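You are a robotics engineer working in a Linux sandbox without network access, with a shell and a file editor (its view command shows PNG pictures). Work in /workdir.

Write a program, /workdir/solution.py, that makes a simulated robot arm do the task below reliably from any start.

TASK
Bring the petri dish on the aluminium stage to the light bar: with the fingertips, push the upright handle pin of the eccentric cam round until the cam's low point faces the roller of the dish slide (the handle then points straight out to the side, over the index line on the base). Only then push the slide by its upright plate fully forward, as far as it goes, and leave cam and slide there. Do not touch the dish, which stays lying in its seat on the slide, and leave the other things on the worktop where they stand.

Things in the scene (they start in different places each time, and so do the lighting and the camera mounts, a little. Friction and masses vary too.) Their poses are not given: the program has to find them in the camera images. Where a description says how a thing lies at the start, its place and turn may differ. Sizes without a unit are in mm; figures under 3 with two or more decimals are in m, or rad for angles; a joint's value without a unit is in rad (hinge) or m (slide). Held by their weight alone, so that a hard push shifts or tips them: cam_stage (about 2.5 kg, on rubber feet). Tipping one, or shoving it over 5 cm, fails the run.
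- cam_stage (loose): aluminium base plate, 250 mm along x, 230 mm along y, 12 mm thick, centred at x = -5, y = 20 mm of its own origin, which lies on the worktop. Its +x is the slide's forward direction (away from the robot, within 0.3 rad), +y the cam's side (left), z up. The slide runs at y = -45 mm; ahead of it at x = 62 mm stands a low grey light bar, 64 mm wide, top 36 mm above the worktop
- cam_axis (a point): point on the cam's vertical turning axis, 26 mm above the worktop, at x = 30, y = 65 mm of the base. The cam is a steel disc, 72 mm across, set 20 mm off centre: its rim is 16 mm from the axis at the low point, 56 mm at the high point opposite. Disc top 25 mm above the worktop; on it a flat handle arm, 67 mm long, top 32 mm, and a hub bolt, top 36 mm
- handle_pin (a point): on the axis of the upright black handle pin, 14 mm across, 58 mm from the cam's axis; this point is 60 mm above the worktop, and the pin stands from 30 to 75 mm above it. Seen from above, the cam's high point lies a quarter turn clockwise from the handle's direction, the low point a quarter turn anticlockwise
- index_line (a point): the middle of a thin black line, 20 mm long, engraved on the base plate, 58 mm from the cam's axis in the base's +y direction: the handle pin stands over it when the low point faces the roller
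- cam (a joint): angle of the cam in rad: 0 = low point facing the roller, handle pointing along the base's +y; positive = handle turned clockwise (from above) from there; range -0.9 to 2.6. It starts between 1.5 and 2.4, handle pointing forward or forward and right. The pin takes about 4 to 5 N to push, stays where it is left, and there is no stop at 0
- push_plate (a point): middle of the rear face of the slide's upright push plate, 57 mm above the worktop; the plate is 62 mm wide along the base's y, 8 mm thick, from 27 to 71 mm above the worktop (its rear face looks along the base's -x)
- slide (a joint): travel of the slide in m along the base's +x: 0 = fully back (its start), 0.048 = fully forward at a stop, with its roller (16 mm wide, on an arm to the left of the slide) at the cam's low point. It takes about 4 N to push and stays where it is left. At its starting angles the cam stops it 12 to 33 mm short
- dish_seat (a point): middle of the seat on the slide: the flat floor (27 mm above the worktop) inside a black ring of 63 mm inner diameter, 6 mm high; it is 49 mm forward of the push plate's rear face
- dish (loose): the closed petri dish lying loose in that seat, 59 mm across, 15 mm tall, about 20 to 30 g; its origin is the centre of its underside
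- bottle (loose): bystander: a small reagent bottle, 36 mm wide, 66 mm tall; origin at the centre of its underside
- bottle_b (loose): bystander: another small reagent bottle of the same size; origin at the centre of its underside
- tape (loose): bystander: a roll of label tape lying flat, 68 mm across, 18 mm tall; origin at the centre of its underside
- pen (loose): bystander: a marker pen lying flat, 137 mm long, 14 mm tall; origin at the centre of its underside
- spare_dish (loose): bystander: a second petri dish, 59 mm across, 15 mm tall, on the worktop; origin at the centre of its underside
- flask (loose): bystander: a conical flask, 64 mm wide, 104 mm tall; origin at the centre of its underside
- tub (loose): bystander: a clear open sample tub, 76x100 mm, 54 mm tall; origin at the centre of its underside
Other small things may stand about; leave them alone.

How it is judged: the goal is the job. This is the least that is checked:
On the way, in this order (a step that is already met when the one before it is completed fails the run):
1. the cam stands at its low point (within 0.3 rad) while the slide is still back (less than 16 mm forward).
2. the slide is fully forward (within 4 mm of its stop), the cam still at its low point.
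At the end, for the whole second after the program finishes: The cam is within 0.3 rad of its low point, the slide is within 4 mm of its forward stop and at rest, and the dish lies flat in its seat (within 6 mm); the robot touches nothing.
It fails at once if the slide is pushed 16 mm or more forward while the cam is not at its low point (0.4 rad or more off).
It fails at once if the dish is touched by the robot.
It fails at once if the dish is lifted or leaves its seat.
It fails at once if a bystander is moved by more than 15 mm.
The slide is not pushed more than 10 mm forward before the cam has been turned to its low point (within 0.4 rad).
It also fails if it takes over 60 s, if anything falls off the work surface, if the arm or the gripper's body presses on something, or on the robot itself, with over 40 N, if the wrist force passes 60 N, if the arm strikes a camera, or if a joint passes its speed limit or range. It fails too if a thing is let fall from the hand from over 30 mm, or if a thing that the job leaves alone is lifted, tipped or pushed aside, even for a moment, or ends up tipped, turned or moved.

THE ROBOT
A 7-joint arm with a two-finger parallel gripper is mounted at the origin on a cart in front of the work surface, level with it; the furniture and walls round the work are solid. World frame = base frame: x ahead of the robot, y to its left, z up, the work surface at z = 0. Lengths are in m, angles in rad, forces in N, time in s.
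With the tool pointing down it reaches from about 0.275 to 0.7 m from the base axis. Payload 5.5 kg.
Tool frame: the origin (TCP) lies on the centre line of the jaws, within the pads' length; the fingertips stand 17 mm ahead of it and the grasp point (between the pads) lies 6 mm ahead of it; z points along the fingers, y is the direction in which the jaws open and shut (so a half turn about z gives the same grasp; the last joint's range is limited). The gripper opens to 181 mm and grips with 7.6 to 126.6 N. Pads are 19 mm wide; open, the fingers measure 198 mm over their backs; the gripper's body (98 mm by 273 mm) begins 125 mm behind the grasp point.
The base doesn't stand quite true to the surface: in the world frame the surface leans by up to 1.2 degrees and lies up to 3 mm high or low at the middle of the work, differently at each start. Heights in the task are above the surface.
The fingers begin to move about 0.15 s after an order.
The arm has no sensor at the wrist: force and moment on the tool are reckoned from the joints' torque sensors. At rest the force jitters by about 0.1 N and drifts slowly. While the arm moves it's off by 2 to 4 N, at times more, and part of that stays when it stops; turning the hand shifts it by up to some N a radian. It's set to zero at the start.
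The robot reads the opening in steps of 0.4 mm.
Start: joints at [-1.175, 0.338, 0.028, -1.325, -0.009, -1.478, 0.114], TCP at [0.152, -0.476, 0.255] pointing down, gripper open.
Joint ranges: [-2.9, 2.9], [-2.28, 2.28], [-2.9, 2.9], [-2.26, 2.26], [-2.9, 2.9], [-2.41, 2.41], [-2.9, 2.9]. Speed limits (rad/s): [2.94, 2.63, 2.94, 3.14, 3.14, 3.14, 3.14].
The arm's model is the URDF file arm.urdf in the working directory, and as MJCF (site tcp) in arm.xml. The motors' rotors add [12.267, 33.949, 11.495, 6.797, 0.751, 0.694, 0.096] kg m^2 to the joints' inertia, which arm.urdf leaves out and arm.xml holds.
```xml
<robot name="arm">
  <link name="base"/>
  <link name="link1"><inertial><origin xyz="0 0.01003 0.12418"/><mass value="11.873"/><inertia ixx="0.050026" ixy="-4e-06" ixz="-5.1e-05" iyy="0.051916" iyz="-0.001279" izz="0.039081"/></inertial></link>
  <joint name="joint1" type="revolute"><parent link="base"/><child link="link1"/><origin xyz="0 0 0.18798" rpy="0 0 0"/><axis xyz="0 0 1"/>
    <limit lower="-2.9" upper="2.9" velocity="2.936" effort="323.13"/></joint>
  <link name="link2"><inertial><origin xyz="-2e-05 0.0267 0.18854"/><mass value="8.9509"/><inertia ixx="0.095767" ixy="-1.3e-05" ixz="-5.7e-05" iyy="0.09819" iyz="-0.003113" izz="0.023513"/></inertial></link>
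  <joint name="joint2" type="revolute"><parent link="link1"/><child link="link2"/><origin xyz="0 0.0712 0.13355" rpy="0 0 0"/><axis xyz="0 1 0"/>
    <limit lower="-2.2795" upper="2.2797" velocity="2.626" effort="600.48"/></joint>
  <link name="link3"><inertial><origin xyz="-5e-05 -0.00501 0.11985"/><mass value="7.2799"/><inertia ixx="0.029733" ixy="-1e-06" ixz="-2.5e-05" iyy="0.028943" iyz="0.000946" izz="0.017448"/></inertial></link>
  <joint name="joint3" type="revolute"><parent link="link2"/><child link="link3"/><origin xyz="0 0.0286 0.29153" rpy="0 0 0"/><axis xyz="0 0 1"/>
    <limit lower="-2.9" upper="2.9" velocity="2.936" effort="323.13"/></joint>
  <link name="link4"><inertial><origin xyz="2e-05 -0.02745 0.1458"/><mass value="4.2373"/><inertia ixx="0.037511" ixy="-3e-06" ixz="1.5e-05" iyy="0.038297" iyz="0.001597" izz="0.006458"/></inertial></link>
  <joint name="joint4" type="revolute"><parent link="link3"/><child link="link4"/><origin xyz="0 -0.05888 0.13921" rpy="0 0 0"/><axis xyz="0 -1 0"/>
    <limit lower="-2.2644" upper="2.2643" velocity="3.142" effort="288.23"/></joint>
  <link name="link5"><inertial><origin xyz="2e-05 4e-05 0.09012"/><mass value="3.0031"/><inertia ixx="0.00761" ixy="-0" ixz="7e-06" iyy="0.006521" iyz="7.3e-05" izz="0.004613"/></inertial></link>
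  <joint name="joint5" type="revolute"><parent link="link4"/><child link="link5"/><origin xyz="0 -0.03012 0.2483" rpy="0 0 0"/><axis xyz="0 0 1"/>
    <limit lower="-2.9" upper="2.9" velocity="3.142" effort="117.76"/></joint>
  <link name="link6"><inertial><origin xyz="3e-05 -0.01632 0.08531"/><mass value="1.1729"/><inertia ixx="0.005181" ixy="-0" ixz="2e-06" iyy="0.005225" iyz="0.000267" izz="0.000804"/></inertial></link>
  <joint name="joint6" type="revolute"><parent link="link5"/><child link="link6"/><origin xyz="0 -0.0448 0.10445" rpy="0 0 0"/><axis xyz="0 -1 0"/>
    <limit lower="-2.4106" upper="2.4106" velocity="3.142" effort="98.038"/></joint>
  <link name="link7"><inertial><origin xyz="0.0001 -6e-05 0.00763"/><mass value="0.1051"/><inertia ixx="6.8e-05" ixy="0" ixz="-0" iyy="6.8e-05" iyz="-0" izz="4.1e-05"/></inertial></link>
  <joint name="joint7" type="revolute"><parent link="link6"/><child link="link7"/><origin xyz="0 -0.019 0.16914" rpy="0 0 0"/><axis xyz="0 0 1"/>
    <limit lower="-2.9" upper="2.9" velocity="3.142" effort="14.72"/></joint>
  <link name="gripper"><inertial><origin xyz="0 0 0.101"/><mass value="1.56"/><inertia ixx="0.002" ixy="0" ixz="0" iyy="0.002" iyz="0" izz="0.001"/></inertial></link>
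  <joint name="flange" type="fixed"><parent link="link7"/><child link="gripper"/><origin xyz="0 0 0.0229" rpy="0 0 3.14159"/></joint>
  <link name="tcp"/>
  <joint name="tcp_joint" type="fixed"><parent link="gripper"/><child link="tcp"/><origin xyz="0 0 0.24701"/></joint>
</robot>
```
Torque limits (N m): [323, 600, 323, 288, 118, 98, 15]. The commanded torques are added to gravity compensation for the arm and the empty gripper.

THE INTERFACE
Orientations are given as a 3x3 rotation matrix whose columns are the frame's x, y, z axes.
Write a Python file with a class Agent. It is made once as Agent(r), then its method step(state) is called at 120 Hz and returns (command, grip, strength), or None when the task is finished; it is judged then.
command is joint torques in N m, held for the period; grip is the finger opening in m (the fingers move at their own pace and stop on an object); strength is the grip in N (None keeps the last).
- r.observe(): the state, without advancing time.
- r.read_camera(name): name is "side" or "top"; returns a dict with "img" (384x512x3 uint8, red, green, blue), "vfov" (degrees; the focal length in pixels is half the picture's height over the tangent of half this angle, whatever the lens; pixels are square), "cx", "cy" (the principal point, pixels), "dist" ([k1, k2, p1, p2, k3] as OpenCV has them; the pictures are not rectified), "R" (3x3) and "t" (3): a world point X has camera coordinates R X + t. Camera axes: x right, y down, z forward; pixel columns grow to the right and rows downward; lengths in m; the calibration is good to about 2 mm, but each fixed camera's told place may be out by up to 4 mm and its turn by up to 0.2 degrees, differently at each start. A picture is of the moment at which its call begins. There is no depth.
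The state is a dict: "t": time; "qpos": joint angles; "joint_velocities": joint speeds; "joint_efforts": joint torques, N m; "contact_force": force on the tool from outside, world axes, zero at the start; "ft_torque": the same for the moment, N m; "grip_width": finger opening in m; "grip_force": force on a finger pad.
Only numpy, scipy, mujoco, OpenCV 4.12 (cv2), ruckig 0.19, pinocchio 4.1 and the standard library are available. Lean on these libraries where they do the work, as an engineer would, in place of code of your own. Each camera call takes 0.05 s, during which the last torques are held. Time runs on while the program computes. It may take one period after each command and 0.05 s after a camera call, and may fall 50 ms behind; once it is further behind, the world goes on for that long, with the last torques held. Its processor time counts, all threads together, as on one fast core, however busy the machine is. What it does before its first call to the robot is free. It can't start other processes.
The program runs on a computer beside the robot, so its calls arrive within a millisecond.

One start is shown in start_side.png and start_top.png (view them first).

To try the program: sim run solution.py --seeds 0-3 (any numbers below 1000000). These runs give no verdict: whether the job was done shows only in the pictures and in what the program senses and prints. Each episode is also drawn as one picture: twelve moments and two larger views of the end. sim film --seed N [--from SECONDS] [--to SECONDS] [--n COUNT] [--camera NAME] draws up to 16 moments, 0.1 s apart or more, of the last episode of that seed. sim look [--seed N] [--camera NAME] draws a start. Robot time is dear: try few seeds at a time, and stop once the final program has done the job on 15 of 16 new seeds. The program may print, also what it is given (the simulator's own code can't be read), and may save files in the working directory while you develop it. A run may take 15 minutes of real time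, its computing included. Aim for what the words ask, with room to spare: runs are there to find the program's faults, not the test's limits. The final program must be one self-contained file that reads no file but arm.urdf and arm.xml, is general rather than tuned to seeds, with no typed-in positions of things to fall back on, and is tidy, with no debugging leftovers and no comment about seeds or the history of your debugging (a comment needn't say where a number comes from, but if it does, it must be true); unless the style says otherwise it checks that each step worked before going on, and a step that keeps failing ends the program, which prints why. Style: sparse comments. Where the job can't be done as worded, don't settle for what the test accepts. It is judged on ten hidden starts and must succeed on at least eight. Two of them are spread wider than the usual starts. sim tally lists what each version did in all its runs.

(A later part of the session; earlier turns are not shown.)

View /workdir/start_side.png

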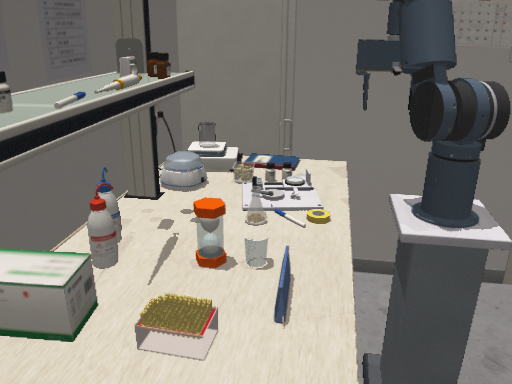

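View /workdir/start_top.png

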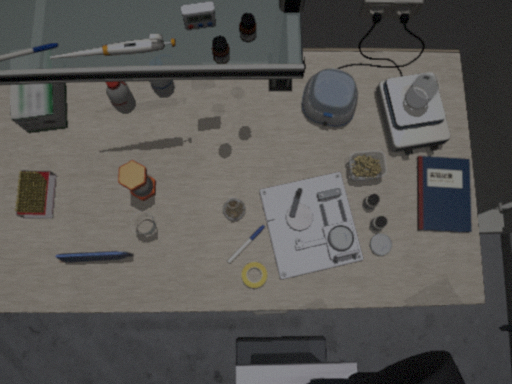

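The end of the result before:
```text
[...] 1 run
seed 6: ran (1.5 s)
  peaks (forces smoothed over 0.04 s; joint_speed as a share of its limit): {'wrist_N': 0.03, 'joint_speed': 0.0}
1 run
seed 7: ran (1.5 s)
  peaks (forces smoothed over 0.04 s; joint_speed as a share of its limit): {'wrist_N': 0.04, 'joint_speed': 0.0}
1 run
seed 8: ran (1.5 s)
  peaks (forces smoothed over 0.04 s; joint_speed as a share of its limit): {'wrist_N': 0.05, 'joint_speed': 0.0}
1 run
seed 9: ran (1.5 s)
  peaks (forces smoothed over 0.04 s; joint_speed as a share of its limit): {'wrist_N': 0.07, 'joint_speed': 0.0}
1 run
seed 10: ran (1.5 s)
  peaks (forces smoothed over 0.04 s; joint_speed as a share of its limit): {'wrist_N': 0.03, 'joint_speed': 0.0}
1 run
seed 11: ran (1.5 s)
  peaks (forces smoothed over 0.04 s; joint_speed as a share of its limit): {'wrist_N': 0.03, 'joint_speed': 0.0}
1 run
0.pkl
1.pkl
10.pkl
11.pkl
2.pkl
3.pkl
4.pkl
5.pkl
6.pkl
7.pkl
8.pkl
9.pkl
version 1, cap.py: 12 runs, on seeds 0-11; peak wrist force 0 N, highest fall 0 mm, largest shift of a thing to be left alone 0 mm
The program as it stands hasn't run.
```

```bash
cd /workdir; cat > /tmp/v.py <<'E'
import pickle,numpy as np,cv2
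def proj(c,X):
    f=192/np.tan(np.radians(c['vfov'])/2);K=np.array([[f,0,c['cx']],[0,f,c['cy']],[0,0,1]])
    return cv2.projectPoints(X.reshape(-1,3),cv2.Rodrigues(c['R'])[0],c['t'],K,c['dist'])[0].reshape(X.shape[:-1]+(2,)).astype(np.float32)
if __name__=='__main__':
  T=[]
  for n in range(12):
    c=pickle.load(open(f'data/{n}.pkl','rb'))['top'][0]
    x,y=np.meshgrid(np.linspace(.75,.25,501),np.linspace(.2,-.3,501),indexing='ij')
    uv=proj(c,np.stack([x,y,0*x+.012],-1))
    im=cv2.remap(c['img'],uv,None,cv2.INTER_CUBIC)[...,::-1]
    print(n,im.mean(),im.max())
    T.append(cv2.convertScaleAbs(im,alpha=150/im.mean()))
  cv2.imwrite('/tmp/a.png',np.vstack([np.hstack(T[i*4:i*4+4]) for i in range(3)]))
E
python /tmp/v.py
```

View /tmp/a.png

```text
0 105.7077568084058 155
1 100.63279960372004 141
2 105.00647009374465 152
3 105.51688373087491 156
4 107.26891127923793 137
5 104.10621604429198 139
6 93.81230619267122 119
7 93.06416441899965 128
8 108.70934644350686 145
9 105.44879635273698 143
10 111.6123972945659 163
11 95.77130635601718 139
```

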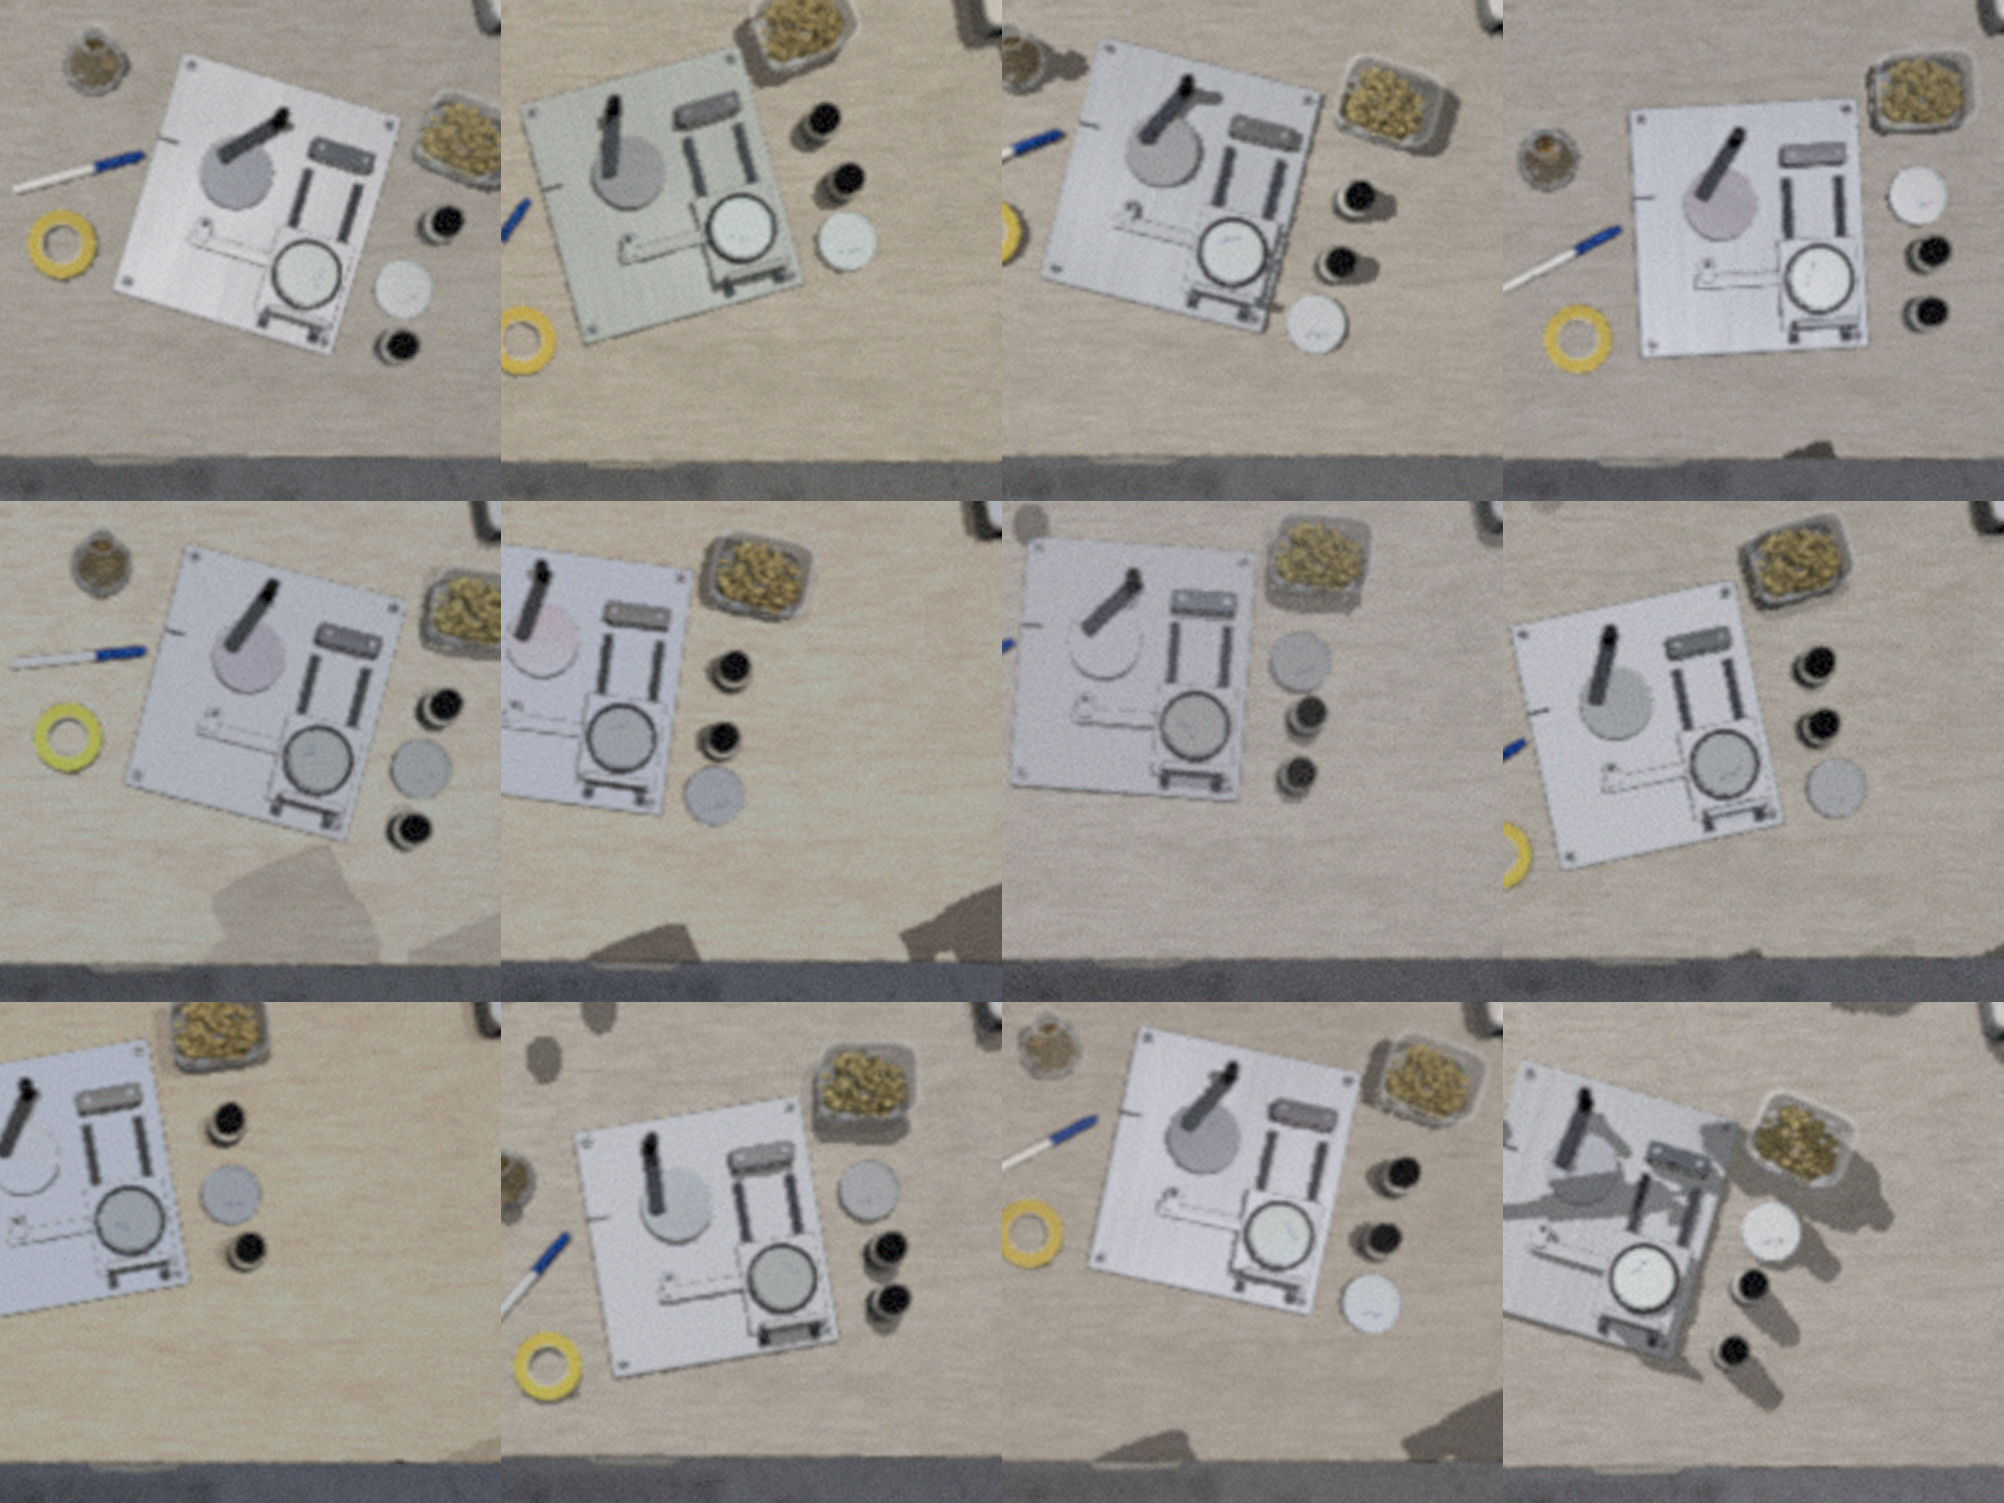

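```bash
cd /workdir; cat > /tmp/w.py <<'E'
import pickle,numpy as np,cv2
d=pickle.load(open('data/0.pkl','rb'))
a=cv2.convertScaleAbs(d['top'][0]['img'][0:150,180:400,::-1],alpha=1.7);b=d['side'][0]['img'][20:220,100:320,::-1]
cv2.imwrite('/tmp/a.png',np.vstack([cv2.resize(x,None,fx=4,fy=4,interpolation=cv2.INTER_CUBIC) for x in(a,b)]))
cv2.imwrite('/tmp/b.png',cv2.resize(d['side'][0]['img'][20:130,330:440,::-1],None,fx=8,fy=8,interpolation=cv2.INTER_CUBIC))
E
python /tmp/w.py
```

View /tmp/a.png

View /tmp/b.png

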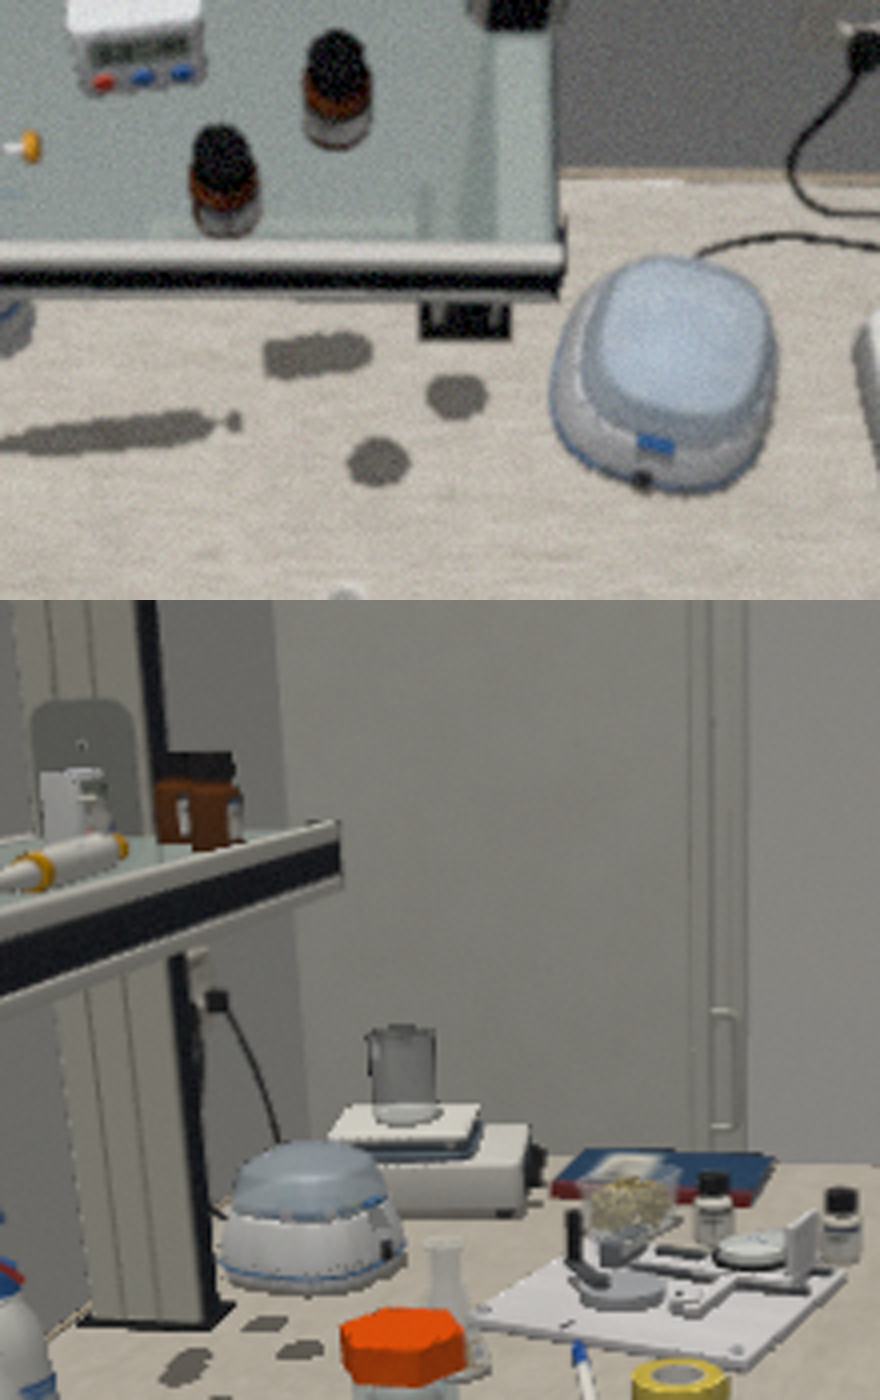

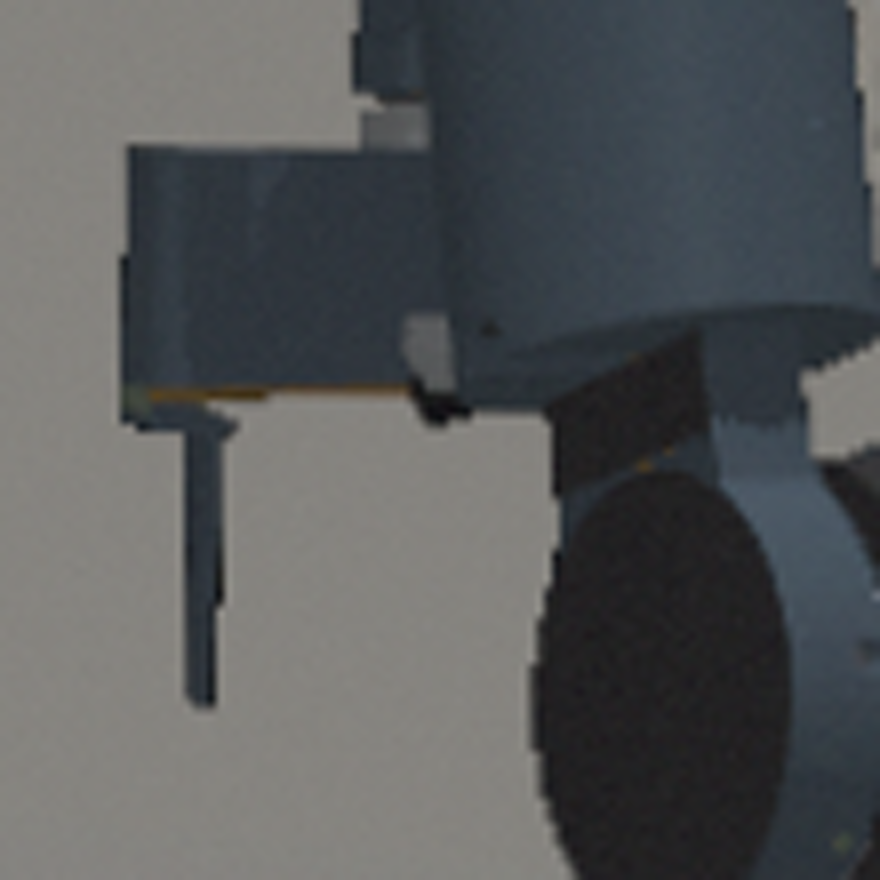

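```bash
cd /workdir; cat > /tmp/w.py <<'E'
import pickle,numpy as np,cv2,sys
sys.path.insert(0,'/tmp');from v import proj
from scipy.optimize import least_squares
d=pickle.load(open('data/0.pkl','rb'))
for a,b in [((321,61),(185,75.5)),((319.5,74),(185.5,91)),((307.5,84),(158,196))]:
    r=least_squares(lambda X:np.r_[proj(d['top'][0],X[None])[0]-a,proj(d['side'][0],X[None])[0]-b],[.7,0.01,.3],diff_step=1e-2);print(r.x,r.fun)
# corner screws read off the rectified montage
S={0:[(191,64),(392,125),(127,282)],2:[(1110-1002,48),(1308-1002,100),(1056-1002,268)],3:[(1640-1503,119),(1848-1503,110),(1651-1503,345)],4:[(195,556-501),(393,608-501),(137,775-501)],9:[(587-501,1142-1002),(791-501,1108-1002),(622-501,1365-1002)],10:[(1147-1002,1038-1002),(1348-1002,1081-1002),(1100-1002,1258-1002)],7:[(1523-1503,634-501),(1726-1503,592-501),(1569-1503,857-501)]}
acc=[]
for n,p in S.items():
    c=pickle.load(open(f'data/{n}.pkl','rb'))['top'][0]
    P=np.array([(.75-v/1000,.2-u/1000) for u,v in p]);ctr=(P[1]+P[2])/2;ex=P[0]-P[2];ey=P[0]-P[1]
    yaw=(np.arctan2(ex[1],ex[0])+np.arctan2(-ey[0],ey[1]))/2
    R=np.array([[np.cos(yaw),-np.sin(yaw)],[np.sin(yaw),np.cos(yaw)]]);o=ctr-R@[-.005,.02]
    print(n,np.linalg.norm(ex),np.linalg.norm(ey),o,yaw)
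    x,y=np.meshgrid(np.linspace(.15,-.15,1201),np.linspace(.15,-.15,1201),indexing='ij')
    W=np.stack([x,y],-1)@R.T+o
    im=cv2.remap(c['img'],proj(c,np.dstack([W,0*x+.022])),None,cv2.INTER_CUBIC)[...,::-1].astype(float);acc.append(im*170/im.mean())
im=np.clip(np.mean(acc,0),0,255).astype('u1').copy()
for k in range(0,1201,40):
    for j in range(0,1201,40): cv2.circle(im,(k,j),1,(0,0,255),-1)
    if k%80==40: cv2.putText(im,str(150-k//4),(k-12,12),0,.4,(0,0,0));cv2.putText(im,str(150-k//4),(0,k+4),0,.4,(0,0,0))
cv2.imwrite('/tmp/a.png',im)
E
python /tmp/w.py
```

View /tmp/a.png

```text
[ 0.79094074 -0.00740489  0.40063175] [ 0.62072754  2.23219681 -3.34164429 -1.10581207]
[ 0.78686595 -0.00854872  0.35101246] [ 0.25778198  0.97234344 -1.41088867 -0.44260406]
[ 0.91103773 -0.0127712  -0.00682379] [ 0.17565918  0.67870331 -0.81134033 -0.23852539]
0 0.22720035211240314 0.21005237442123809 [ 0.54557008 -0.08009454] -0.29010171443552746
2 0.22653035116734357 0.20471443525066813 [ 0.56592202 -0.00061538] -0.24876124201652577
3 0.22626754075651237 0.20819462048765808 [ 0.52841317 -0.06624929] 0.04593822165153531
4 0.2265502151841838 0.20471443525066813 [ 0.55923442 -0.08561382] -0.25786142197043915
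9 0.22572992712531492 0.20681392603013946 [ 0.52363036 -0.02444458] 0.1604146601015413
10 0.22496444163467255 0.20554804791094464 [ 0.58320833 -0.04260336] -0.21061297601461876
7 0.22769497139814043 0.20729930052945186 [0.53544291 0.03692517] 0.20372137574182897
```

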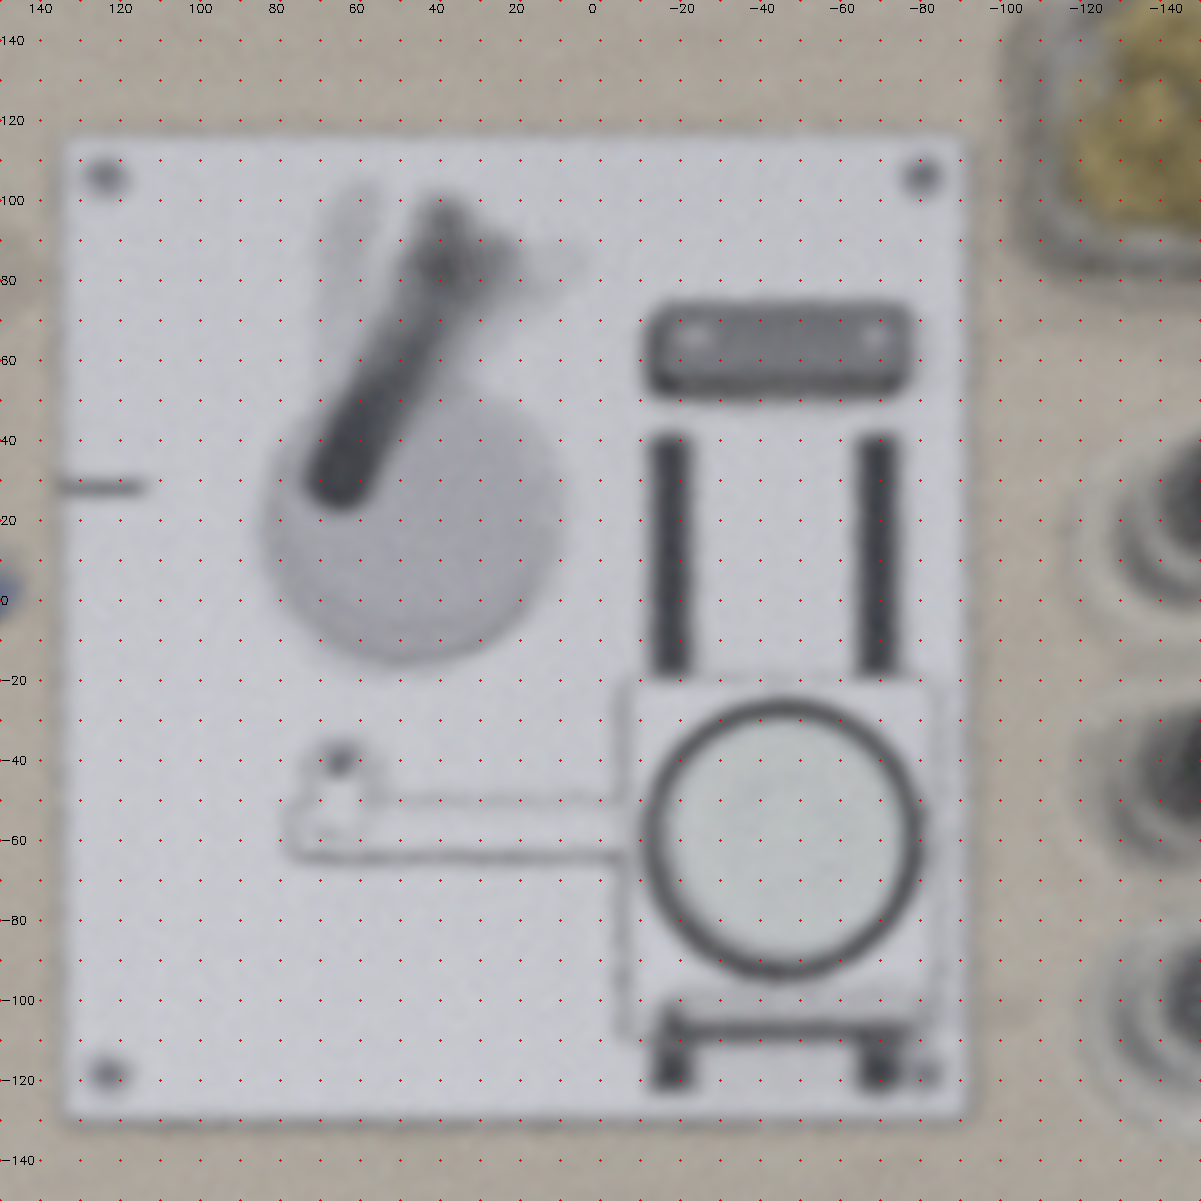

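```bash
cd /workdir; cat > solution.py <<'E'
"""Turn the eccentric cam to its low point, then push the dish slide forward to its stop."""
from dataclasses import dataclass, replace

import cv2
import mujoco
import numpy as np
from scipy.ndimage import map_coordinates
from scipy.optimize import minimize
from scipy.spatial.transform import Rotation

cv2.setNumThreads(1)

DT = 1 / 120
TIME_LIMIT = 60.0

# Stage geometry, in the stage's frame.
CAM_AXIS = np.array([0.030, 0.065])
PIN_ORBIT = 0.058
PIN_RADIUS = 0.007
SLIDE_Y = -0.045
SEAT_X = -0.061
PLATE_X = SEAT_X - 0.049
TRAVEL = 0.048

# The slightly parted fingers push with their edges, the pin resting in the groove between them.
GAP = 0.008
GRIP_FORCE = 40.0
FINGER_HALF_WIDTH = 0.0095
PIN_STANDOFF = FINGER_HALF_WIDTH + np.sqrt(PIN_RADIUS**2 - (GAP / 2)**2)
TIP_AHEAD = 0.017
PUSH_HEIGHT = 0.052
HOVER_HEIGHT = 0.130
UPRIGHT_REACH = 0.68
WRIST_TO_TIP = 0.456
MAX_TWIST = 2.65

CAM_TOLERANCE = 0.06
CAM_ACCEPTABLE = 0.15
SLIDE_TOLERANCE = 0.0025
FORCE_LIMIT = 18.0
STOP_FORCE = 5.0


class Failure(Exception):
    pass


def unit(angle):
    return np.array([np.cos(angle), np.sin(angle)])


def handle_direction(cam):
    return unit(np.pi / 2 - cam)


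@dataclass
class Stage:
    x: float
    y: float
    yaw: float
    slide: float = 0.0
    cam: float = 0.0

    def to_world(self, points):
        c, s = unit(self.yaw)
        return np.asarray(points) @ np.array([[c, s, 0], [-s, c, 0], [0, 0, 1]]) + [self.x, self.y, 0]


class Picture:
    """Log brightness of a few averaged frames, sampled at world points."""

    def __init__(self, frames):
        camera = frames[0]
        grey = np.mean([f["img"] for f in frames], axis=(0, 3)).astype(np.float32)
        self.level = np.log(cv2.GaussianBlur(grey, (0, 0), 0.6) + 20)
        self.focal = grey.shape[0] / 2 / np.tan(np.radians(camera["vfov"]) / 2)
        self.centre = camera["cx"], camera["cy"]
        self.R, self.t, self.dist = (np.asarray(camera[k]) for k in ("R", "t", "dist"))

    def sample(self, points):
        p = points @ self.R.T + self.t
        x, y = p[..., 0] / p[..., 2], p[..., 1] / p[..., 2]
        k1, k2, p1, p2, k3 = self.dist
        r2 = x * x + y * y
        radial = 1 + r2 * (k1 + r2 * (k2 + r2 * k3))
        u = x * radial + 2 * p1 * x * y + p2 * (r2 + 2 * x * x)
        v = y * radial + 2 * p2 * x * y + p1 * (r2 + 2 * y * y)
        pixels = [self.focal * v + self.centre[1], self.focal * u + self.centre[0]]
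        return map_coordinates(self.level, pixels, order=1, mode="nearest")

    def contrast(self, stage, probes):
        """Mean amount by which the probes' middles are darker than their flanks."""
        middle, a, b = self.sample(stage.to_world(probes))
        return float(np.mean((a + b) / 2 - middle - np.abs(a - b) / 4))


def probes(xy, z, flank):
    """Points on a dark feature, each with a lighter point on either side: shape (3, n, 3)."""
    xy = np.asarray(xy)
    height = np.broadcast_to(z, len(xy))
    return np.array([np.column_stack([xy + k * np.asarray(flank), height]) for k in (0, 1, -1)])


def line(a, b, n):
    return np.linspace(a, b, n)


def base_probes():
    around = unit(np.arange(6) * np.pi / 6).T
    screws = [probes(np.tile([x, y], (6, 1)), 0.013, 0.009 * around)
              for x in (-0.118, 0.108) for y in (-0.083, 0.123)]
    bar = probes(line([0.062, SLIDE_Y - 0.024], [0.062, SLIDE_Y + 0.024], 8), 0.028, [0.016, 0])
    return np.concatenate(screws + [bar], axis=1)


def rail_probes(slide):
    ends = (-0.016, 0.038) if slide < TRAVEL / 2 else (-0.120, -0.098)
    return np.concatenate([probes(line([ends[0], y], [ends[1], y], 10), 0.018, [0, 0.010])
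                           for y in (SLIDE_Y - 0.026, SLIDE_Y + 0.026)], axis=1)


def ring_probes(slide):
    around = unit(np.arange(40) * np.pi / 20).T
    return probes([SEAT_X + slide, SLIDE_Y] + 0.0335 * around, 0.033, 0.0055 * around)


def handle_probes(cam):
    along, across = handle_direction(cam), unit(-cam)
    arm = CAM_AXIS + np.outer(np.linspace(0.015, PIN_ORBIT, 16), along)
    pin = np.tile(CAM_AXIS + PIN_ORBIT * along, (4, 1))
    xy = np.vstack([arm, pin])
    z = np.r_[np.full(16, 0.031), np.linspace(0.045, 0.075, 4)]
    return np.concatenate([probes(xy + side * across, z, 0.011 * across) for side in (-0.003, 0.003)], axis=1)


def stage_probes(slide):
    return np.concatenate([base_probes(), rail_probes(slide), ring_probes(slide)], axis=1)


def search_stage(picture):
    """Match the stage's dark features, slide back, against a plan view of the reachable worktop."""
    cell, half = 0.0025, 70
    xs, ys = np.arange(0.15, 0.95, cell), np.arange(-0.6, 0.6, cell)
    plan = picture.sample(np.stack(np.meshgrid(xs, ys, 0.025, indexing="ij"), -1)[:, :, 0])
    model = stage_probes(0.0)
    best_score, best = -np.inf, None
    for yaw in np.arange(-0.6, 0.61, 0.04):
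        cells = np.rint(Stage(0, 0, yaw).to_world(model)[..., :2] / cell).astype(int) + half
        template = np.zeros((2 * half + 1,) * 2, np.float32)
        for group, weight in zip(cells, (-1, 0.5, 0.5)):
            np.add.at(template, tuple(group.T), weight)
        _, score, _, (j, i) = cv2.minMaxLoc(cv2.matchTemplate(plan, template, cv2.TM_CCORR))
        if score > best_score:
            best_score, best = score, Stage(xs[i + half], ys[j + half], yaw)
    return best


def scan(picture, stage, model, values):
    scores = [picture.contrast(stage, model(v)) for v in values]
    return float(values[np.argmax(scores)]), max(scores)


def measure_stage(picture, guess):
    """Refine the stage's pose and read its slide and cam; None if they are not clearly seen."""
    slides = np.arange(-0.006, TRAVEL + 0.008, 0.0005)
    slide, _ = scan(picture, guess, ring_probes, slides)
    fixed = np.concatenate([base_probes(), rail_probes(slide)], axis=1)
    ring = ring_probes(0.0)

    def cost(p):
        return -picture.contrast(Stage(*p[:3]), np.concatenate([fixed, ring + [p[3], 0, 0]], axis=1))

    start = np.array([guess.x, guess.y, guess.yaw, slide])
    simplex = np.vstack([start, start + np.diag([0.002, 0.002, 0.02, 0.002])])
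    fit = minimize(cost, start, method="Nelder-Mead",
                   options=dict(initial_simplex=simplex, xatol=2e-4, fatol=1e-3, maxfev=200))
    stage = Stage(*fit.x)
    rough, _ = scan(picture, stage, handle_probes, np.arange(-1.0, 2.75, 0.05))
    cam, handle_contrast = scan(picture, stage, handle_probes, rough + np.arange(-0.05, 0.05, 0.005))
    contrasts = [picture.contrast(stage, p) for p in (base_probes(), ring_probes(stage.slide))]
    if min(*contrasts, handle_contrast) < 0.08:
        return None
    return replace(stage, cam=cam)


def ease(u):
    return u**3 * (10 - 15 * u + 6 * u * u)


def hand_frame(pose):
    """TCP position and rotation for a pose (fingertip x, y, z, heading); leans when far out."""
    tip, heading = np.asarray(pose[:3]), pose[3]
    c, s = unit(heading)
    upright = np.array([[c, s, 0], [s, -c, 0], [0, 0, -1]])
    reach = np.hypot(*tip[:2])
    lean = 0.01 * np.logaddexp(0, (reach - UPRIGHT_REACH) / 0.01) / WRIST_TO_TIP
    rotation = Rotation.from_rotvec(lean * np.array([tip[1], -tip[0], 0]) / reach).as_matrix() @ upright
    return tip - TIP_AHEAD * rotation[:, 2], rotation


class Arm:
    """Kinematics and a joint-space tracking controller."""

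    BANDWIDTH = np.array([22, 22, 22, 24, 28, 28, 32.0])
    TORQUE_LIMIT = 0.8 * np.array([323, 600, 323, 288, 118, 98, 15.0])
    IK_WEIGHT = np.array([1, 1, 0.05, 1, 1, 1, 1.0])

    def __init__(self):
        self.model = mujoco.MjModel.from_xml_path("arm.xml")
        self.model.opt.gravity[:] = 0
        self.data = mujoco.MjData(self.model)
        self.integral = np.zeros(7)

    def kinematics(self, q):
        self.data.qpos[:] = q
        mujoco.mj_kinematics(self.model, self.data)
        mujoco.mj_comPos(self.model, self.data)
        jacobian = np.zeros((6, 7))
        mujoco.mj_jacSite(self.model, self.data, jacobian[:3], jacobian[3:], 0)
        return self.data.site_xpos[0].copy(), self.data.site_xmat[0].reshape(3, 3).copy(), jacobian

    def solve(self, pose, q):
        position, rotation = hand_frame(pose)
        for _ in range(60):
            p, r, jacobian = self.kinematics(q)
            error = np.r_[position - p, cv2.Rodrigues(rotation @ r.T)[0].ravel()]
            weighted = self.IK_WEIGHT[:, None] * jacobian.T
            step = weighted @ np.linalg.solve(jacobian @ weighted + 1e-6 * np.eye(6), error)
            q = q + step * min(1.0, 0.3 / (np.abs(step).max() + 1e-12))
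            if np.linalg.norm(error) < 5e-5 and np.all(np.abs(q) < self.model.jnt_range[:, 1] - 0.05):
                return q
        raise Failure(f"the hand cannot reach {np.round(pose, 3)}")

    def torque(self, state, q_ref, v_ref, a_ref):
        q, v, w = state["qpos"], state["joint_velocities"], self.BANDWIDTH
        self.integral = np.clip(self.integral + (q_ref - q) * DT, -0.004, 0.004)
        self.data.qpos[:], self.data.qvel[:] = q, v
        self.data.qacc[:] = a_ref + 1.6 * w * (v_ref - v) + w**2 * (q_ref - q + 5 * self.integral)
        mujoco.mj_inverse(self.model, self.data)
        return np.clip(self.data.qfrc_inverse, -self.TORQUE_LIMIT, self.TORQUE_LIMIT)


class Agent:
    def __init__(self, r):
        self.robot = r
        self.arm = Arm()
        self.state = r.observe()
        self.home = np.array(self.state["qpos"])
        self.q_ref, self.v_ref = self.home.copy(), np.zeros(7)
        self.force = np.zeros(3)
        self.pose = None
        self.stage = None
        self.script = self.run()

    def step(self, state):
        self.state = state
        self.force += 0.2 * (np.asarray(state["contact_force"]) - self.force)
        try:
            q = next(self.script)
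        except StopIteration:
            return None
        except Failure as failure:
            print(f"Giving up: {failure}")
            return None
        v = (q - self.q_ref) / DT
        a = np.clip((v - self.v_ref) / DT, -8, 8)
        self.q_ref, self.v_ref = q, v
        return self.arm.torque(state, q, v, a), GAP, GRIP_FORCE

    def run(self):
        yield from self.look()
        yield from self.set_cam()
        yield from self.set_slide()
        if abs(self.stage.cam) > CAM_ACCEPTABLE:
            raise Failure(f"the cam has moved to {self.stage.cam:.2f} rad")
        print("Done: the cam is at its low point and the slide at its stop.")

    def time_left(self):
        return TIME_LIMIT - self.state["t"]

    def set_cam(self):
        miss = 0.0
        for _ in range(3):
            if abs(self.stage.cam) < CAM_TOLERANCE or self.time_left() < 28:
                break
            # A small miss is the camera's offset from the arm, so the next push allows for it.
            yield from self.turn_cam(-miss)
            yield from self.look()
            if abs(self.stage.cam + miss) < 0.25:
                miss += self.stage.cam
        if abs(self.stage.cam) > CAM_ACCEPTABLE:
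            raise Failure(f"the cam still stands at {self.stage.cam:.2f} rad")

    def set_slide(self):
        for _ in range(3):
            if self.time_left() < 16 or abs(self.stage.cam) > CAM_ACCEPTABLE:
                break
            yield from self.push_slide()
            yield from self.look()
            if self.stage.slide > TRAVEL - SLIDE_TOLERANCE:
                return
        raise Failure(f"the slide is at {1000 * self.stage.slide:.0f} mm, the cam at {self.stage.cam:.2f} rad")

    def look(self):
        """Measure the stage from above; the arm is at home, out of the way."""
        for _ in range(3):
            yield from self.wait(0.2)
            picture = Picture([self.robot.read_camera("top") for _ in range(2)])
            stage = measure_stage(picture, self.stage or search_stage(picture))
            if stage:
                self.stage = stage
                print(f"{self.state['t']:.1f} s: cam {stage.cam:.2f} rad, slide {1000 * stage.slide:.1f} mm")
                return
        raise Failure("the stage is not clearly seen")

    def turn_cam(self, goal):
        side = np.sign(self.stage.cam - goal)
        start = self.stage.cam + side * 0.28
        over_axis = self.stage_pose(CAM_AXIS, PUSH_HEIGHT)
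        yield from self.come_to(over_axis)
        # The hand turns only at pushing height, where its wide body passes under the shelf.
        behind = self.pin_pose(start + side * 0.15, side)
        if (yield from self.go(behind, 0.8 + 0.35 * abs(behind[3] - over_axis[3]))):
            yield from self.sweep(start + side * 0.15, goal, side)
        yield from self.sweep(self.pin_angle, self.pin_angle + side * 0.25, side, guarded=False)
        yield from self.go(over_axis, 0.8 + 0.35 * abs(self.pose[3] - over_axis[3]), guarded=False)
        yield from self.leave()

    def sweep(self, start, end, side, guarded=True):
        def path(u):
            self.pin_angle = start + (end - start) * u
            return self.pin_pose(self.pin_angle, side)

        yield from self.follow(path, 0.4 + 1.6 * abs(end - start), guarded)
        yield from self.wait(0.15)

    def pin_pose(self, cam, side):
        """Hand pose that holds the pin at this cam angle in the groove, from the given side."""
        pin = self.stage_pose(CAM_AXIS + PIN_ORBIT * handle_direction(cam), PUSH_HEIGHT)
        heading = max(self.stage.yaw - cam, np.arctan2(pin[1], pin[0]) - MAX_TWIST)
        return np.r_[pin[:2] + side * PIN_STANDOFF * unit(heading), PUSH_HEIGHT, heading]

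    def push_slide(self):
        def plate_pose(travel):
            return self.stage_pose([PLATE_X + travel - FINGER_HALF_WIDTH, SLIDE_Y], PUSH_HEIGHT)

        forward = np.r_[unit(self.stage.yaw), 0]
        travel = self.stage.slide - 0.020
        yield from self.come_to(plate_pose(travel))
        resting = -self.force @ forward
        sliding, speed = [], 0.0
        while travel < TRAVEL + 0.014:
            push = -self.force @ forward - resting
            near_stop = travel > TRAVEL - 0.012
            if not near_stop and travel > self.stage.slide + 0.012:
                sliding.append(push)
            limit = np.median(sliding) + STOP_FORCE if near_stop and sliding else FORCE_LIMIT - STOP_FORCE
            if push > min(limit, FORCE_LIMIT):
                break
            speed += np.clip((0.006 if near_stop else 0.022) - speed, -0.1 * DT, 0.1 * DT)
            travel += speed * DT
            yield self.aim(plate_pose(travel))
        yield from self.go(plate_pose(travel - 0.018), 0.7, guarded=False)
        yield from self.leave()

    def stage_pose(self, xy, height):
        return np.r_[self.stage.to_world([*xy, height]), self.stage.yaw]

    def come_to(self, pose):
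        above = np.r_[pose[:2], HOVER_HEIGHT, pose[3]]
        facing = self.home.copy()
        facing[0] = np.arctan2(pose[1], pose[0])
        yield from self.move_joints(self.arm.solve(above, facing), 1.9)
        self.pose = above
        yield from self.wait(0.1)
        if abs(self.state["grip_width"] - GAP) > 0.003:
            raise Failure("the fingers did not close")
        if not (yield from self.go(pose, 1.1)):
            yield from self.leave()
            raise Failure("the fingers met something on the way down")

    def leave(self):
        yield from self.go(np.r_[self.pose[:2], HOVER_HEIGHT, self.pose[3]], 0.8, guarded=False)
        yield from self.move_joints(self.home, 1.8)

    def aim(self, pose):
        self.pose = pose
        return self.arm.solve(pose, self.q_ref)

    def go(self, pose, duration, guarded=True):
        start = self.pose
        return (yield from self.follow(lambda u: start + (pose - start) * u, duration, guarded))

    def follow(self, path, duration, guarded):
        """Move the hand along path(0..1); a guarded move stops on a hard contact and returns False."""
        resting = self.force.copy()
        n = int(duration / DT)
        for i in range(1, n + 1):
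            if guarded and np.linalg.norm(self.force - resting) > FORCE_LIMIT:
                print("Stopped on a hard contact.")
                return False
            yield self.aim(path(ease(i / n)))
        return True

    def move_joints(self, goal, duration):
        start, n = self.q_ref, int(duration / DT)
        for i in range(1, n + 1):
            yield start + (goal - start) * ease(i / n)

    def wait(self, duration):
        for _ in range(int(duration / DT)):
            yield self.q_ref
E
cat > /tmp/t.py <<'E'
import sys,pickle,time,glob,numpy as np,cv2
sys.path[:0]=['/workdir','/tmp']
from solution import *
from v import proj
T=[]
for n in range(12):
    d=pickle.load(open(f'data/{n}.pkl','rb'));t=time.process_time()
    p=Picture(d['top']);g=search_stage(p);t1=time.process_time();s=measure_stage(p,g);t2=time.process_time()
    print(n,np.round(list(vars(s).values()),4),np.round([p.contrast(s,x) for x in(base_probes(),rail_probes(0),ring_probes(s.slide),handle_probes(s.cam))],2),round(t1-t,3),round(t2-t1,3))
    c=d['top'][0];uv=proj(c,s.to_world(np.concatenate([stage_probes(s.slide),handle_probes(s.cam)],1)))
    o=(proj(c,s.to_world([[0,.02,0]]))[0]-60).astype(int)
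    im=cv2.convertScaleAbs(cv2.resize(c['img'][o[1]:o[1]+120,o[0]:o[0]+120,::-1],None,fx=4,fy=4,interpolation=cv2.INTER_CUBIC),alpha=1.6)
    for k in range(3):
        for q in uv[k]: cv2.circle(im,tuple(np.rint((q-o+.5)*4-.5).astype(int)),1,(0,0,255) if k==0 else (0,200,0),-1)
    T.append(im)
cv2.imwrite('/tmp/a.png',np.vstack([np.hstack(T[i*4:i*4+4]) for i in range(3)]))
a=Arm();p,r,_=a.kinematics(d['s']['qpos']);print(p,r)
c=d['side'][0]
d=pickle.load(open('data/0.pkl','rb'))
for h in(0,.136,.24,.25,.26):print(h,proj(d['side'][0],np.array([p+r[:,2]*(.017-h)+sg*r[:,1]*.136 for sg in(1,-1)])))
E
python /tmp/t.py
```

View /tmp/a.png

```text
Traceback (most recent call last):
  File "/tmp/t.py", line 8, in <module>
    p=Picture(d['top']);g=search_stage(p);t1=time.process_time();s=measure_stage(p,g);t2=time.process_time()
                          ~~~~~~~~~~~~^^^
  File "/workdir/solution.py", line 151, in search_stage
    np.add.at(template, tuple(group.T), weight)
    ~~~~~~~~~^^^^^^^^^^^^^^^^^^^^^^^^^^^^^^^^^^
IndexError: index 141 is out of bounds for axis 1 with size 141
```

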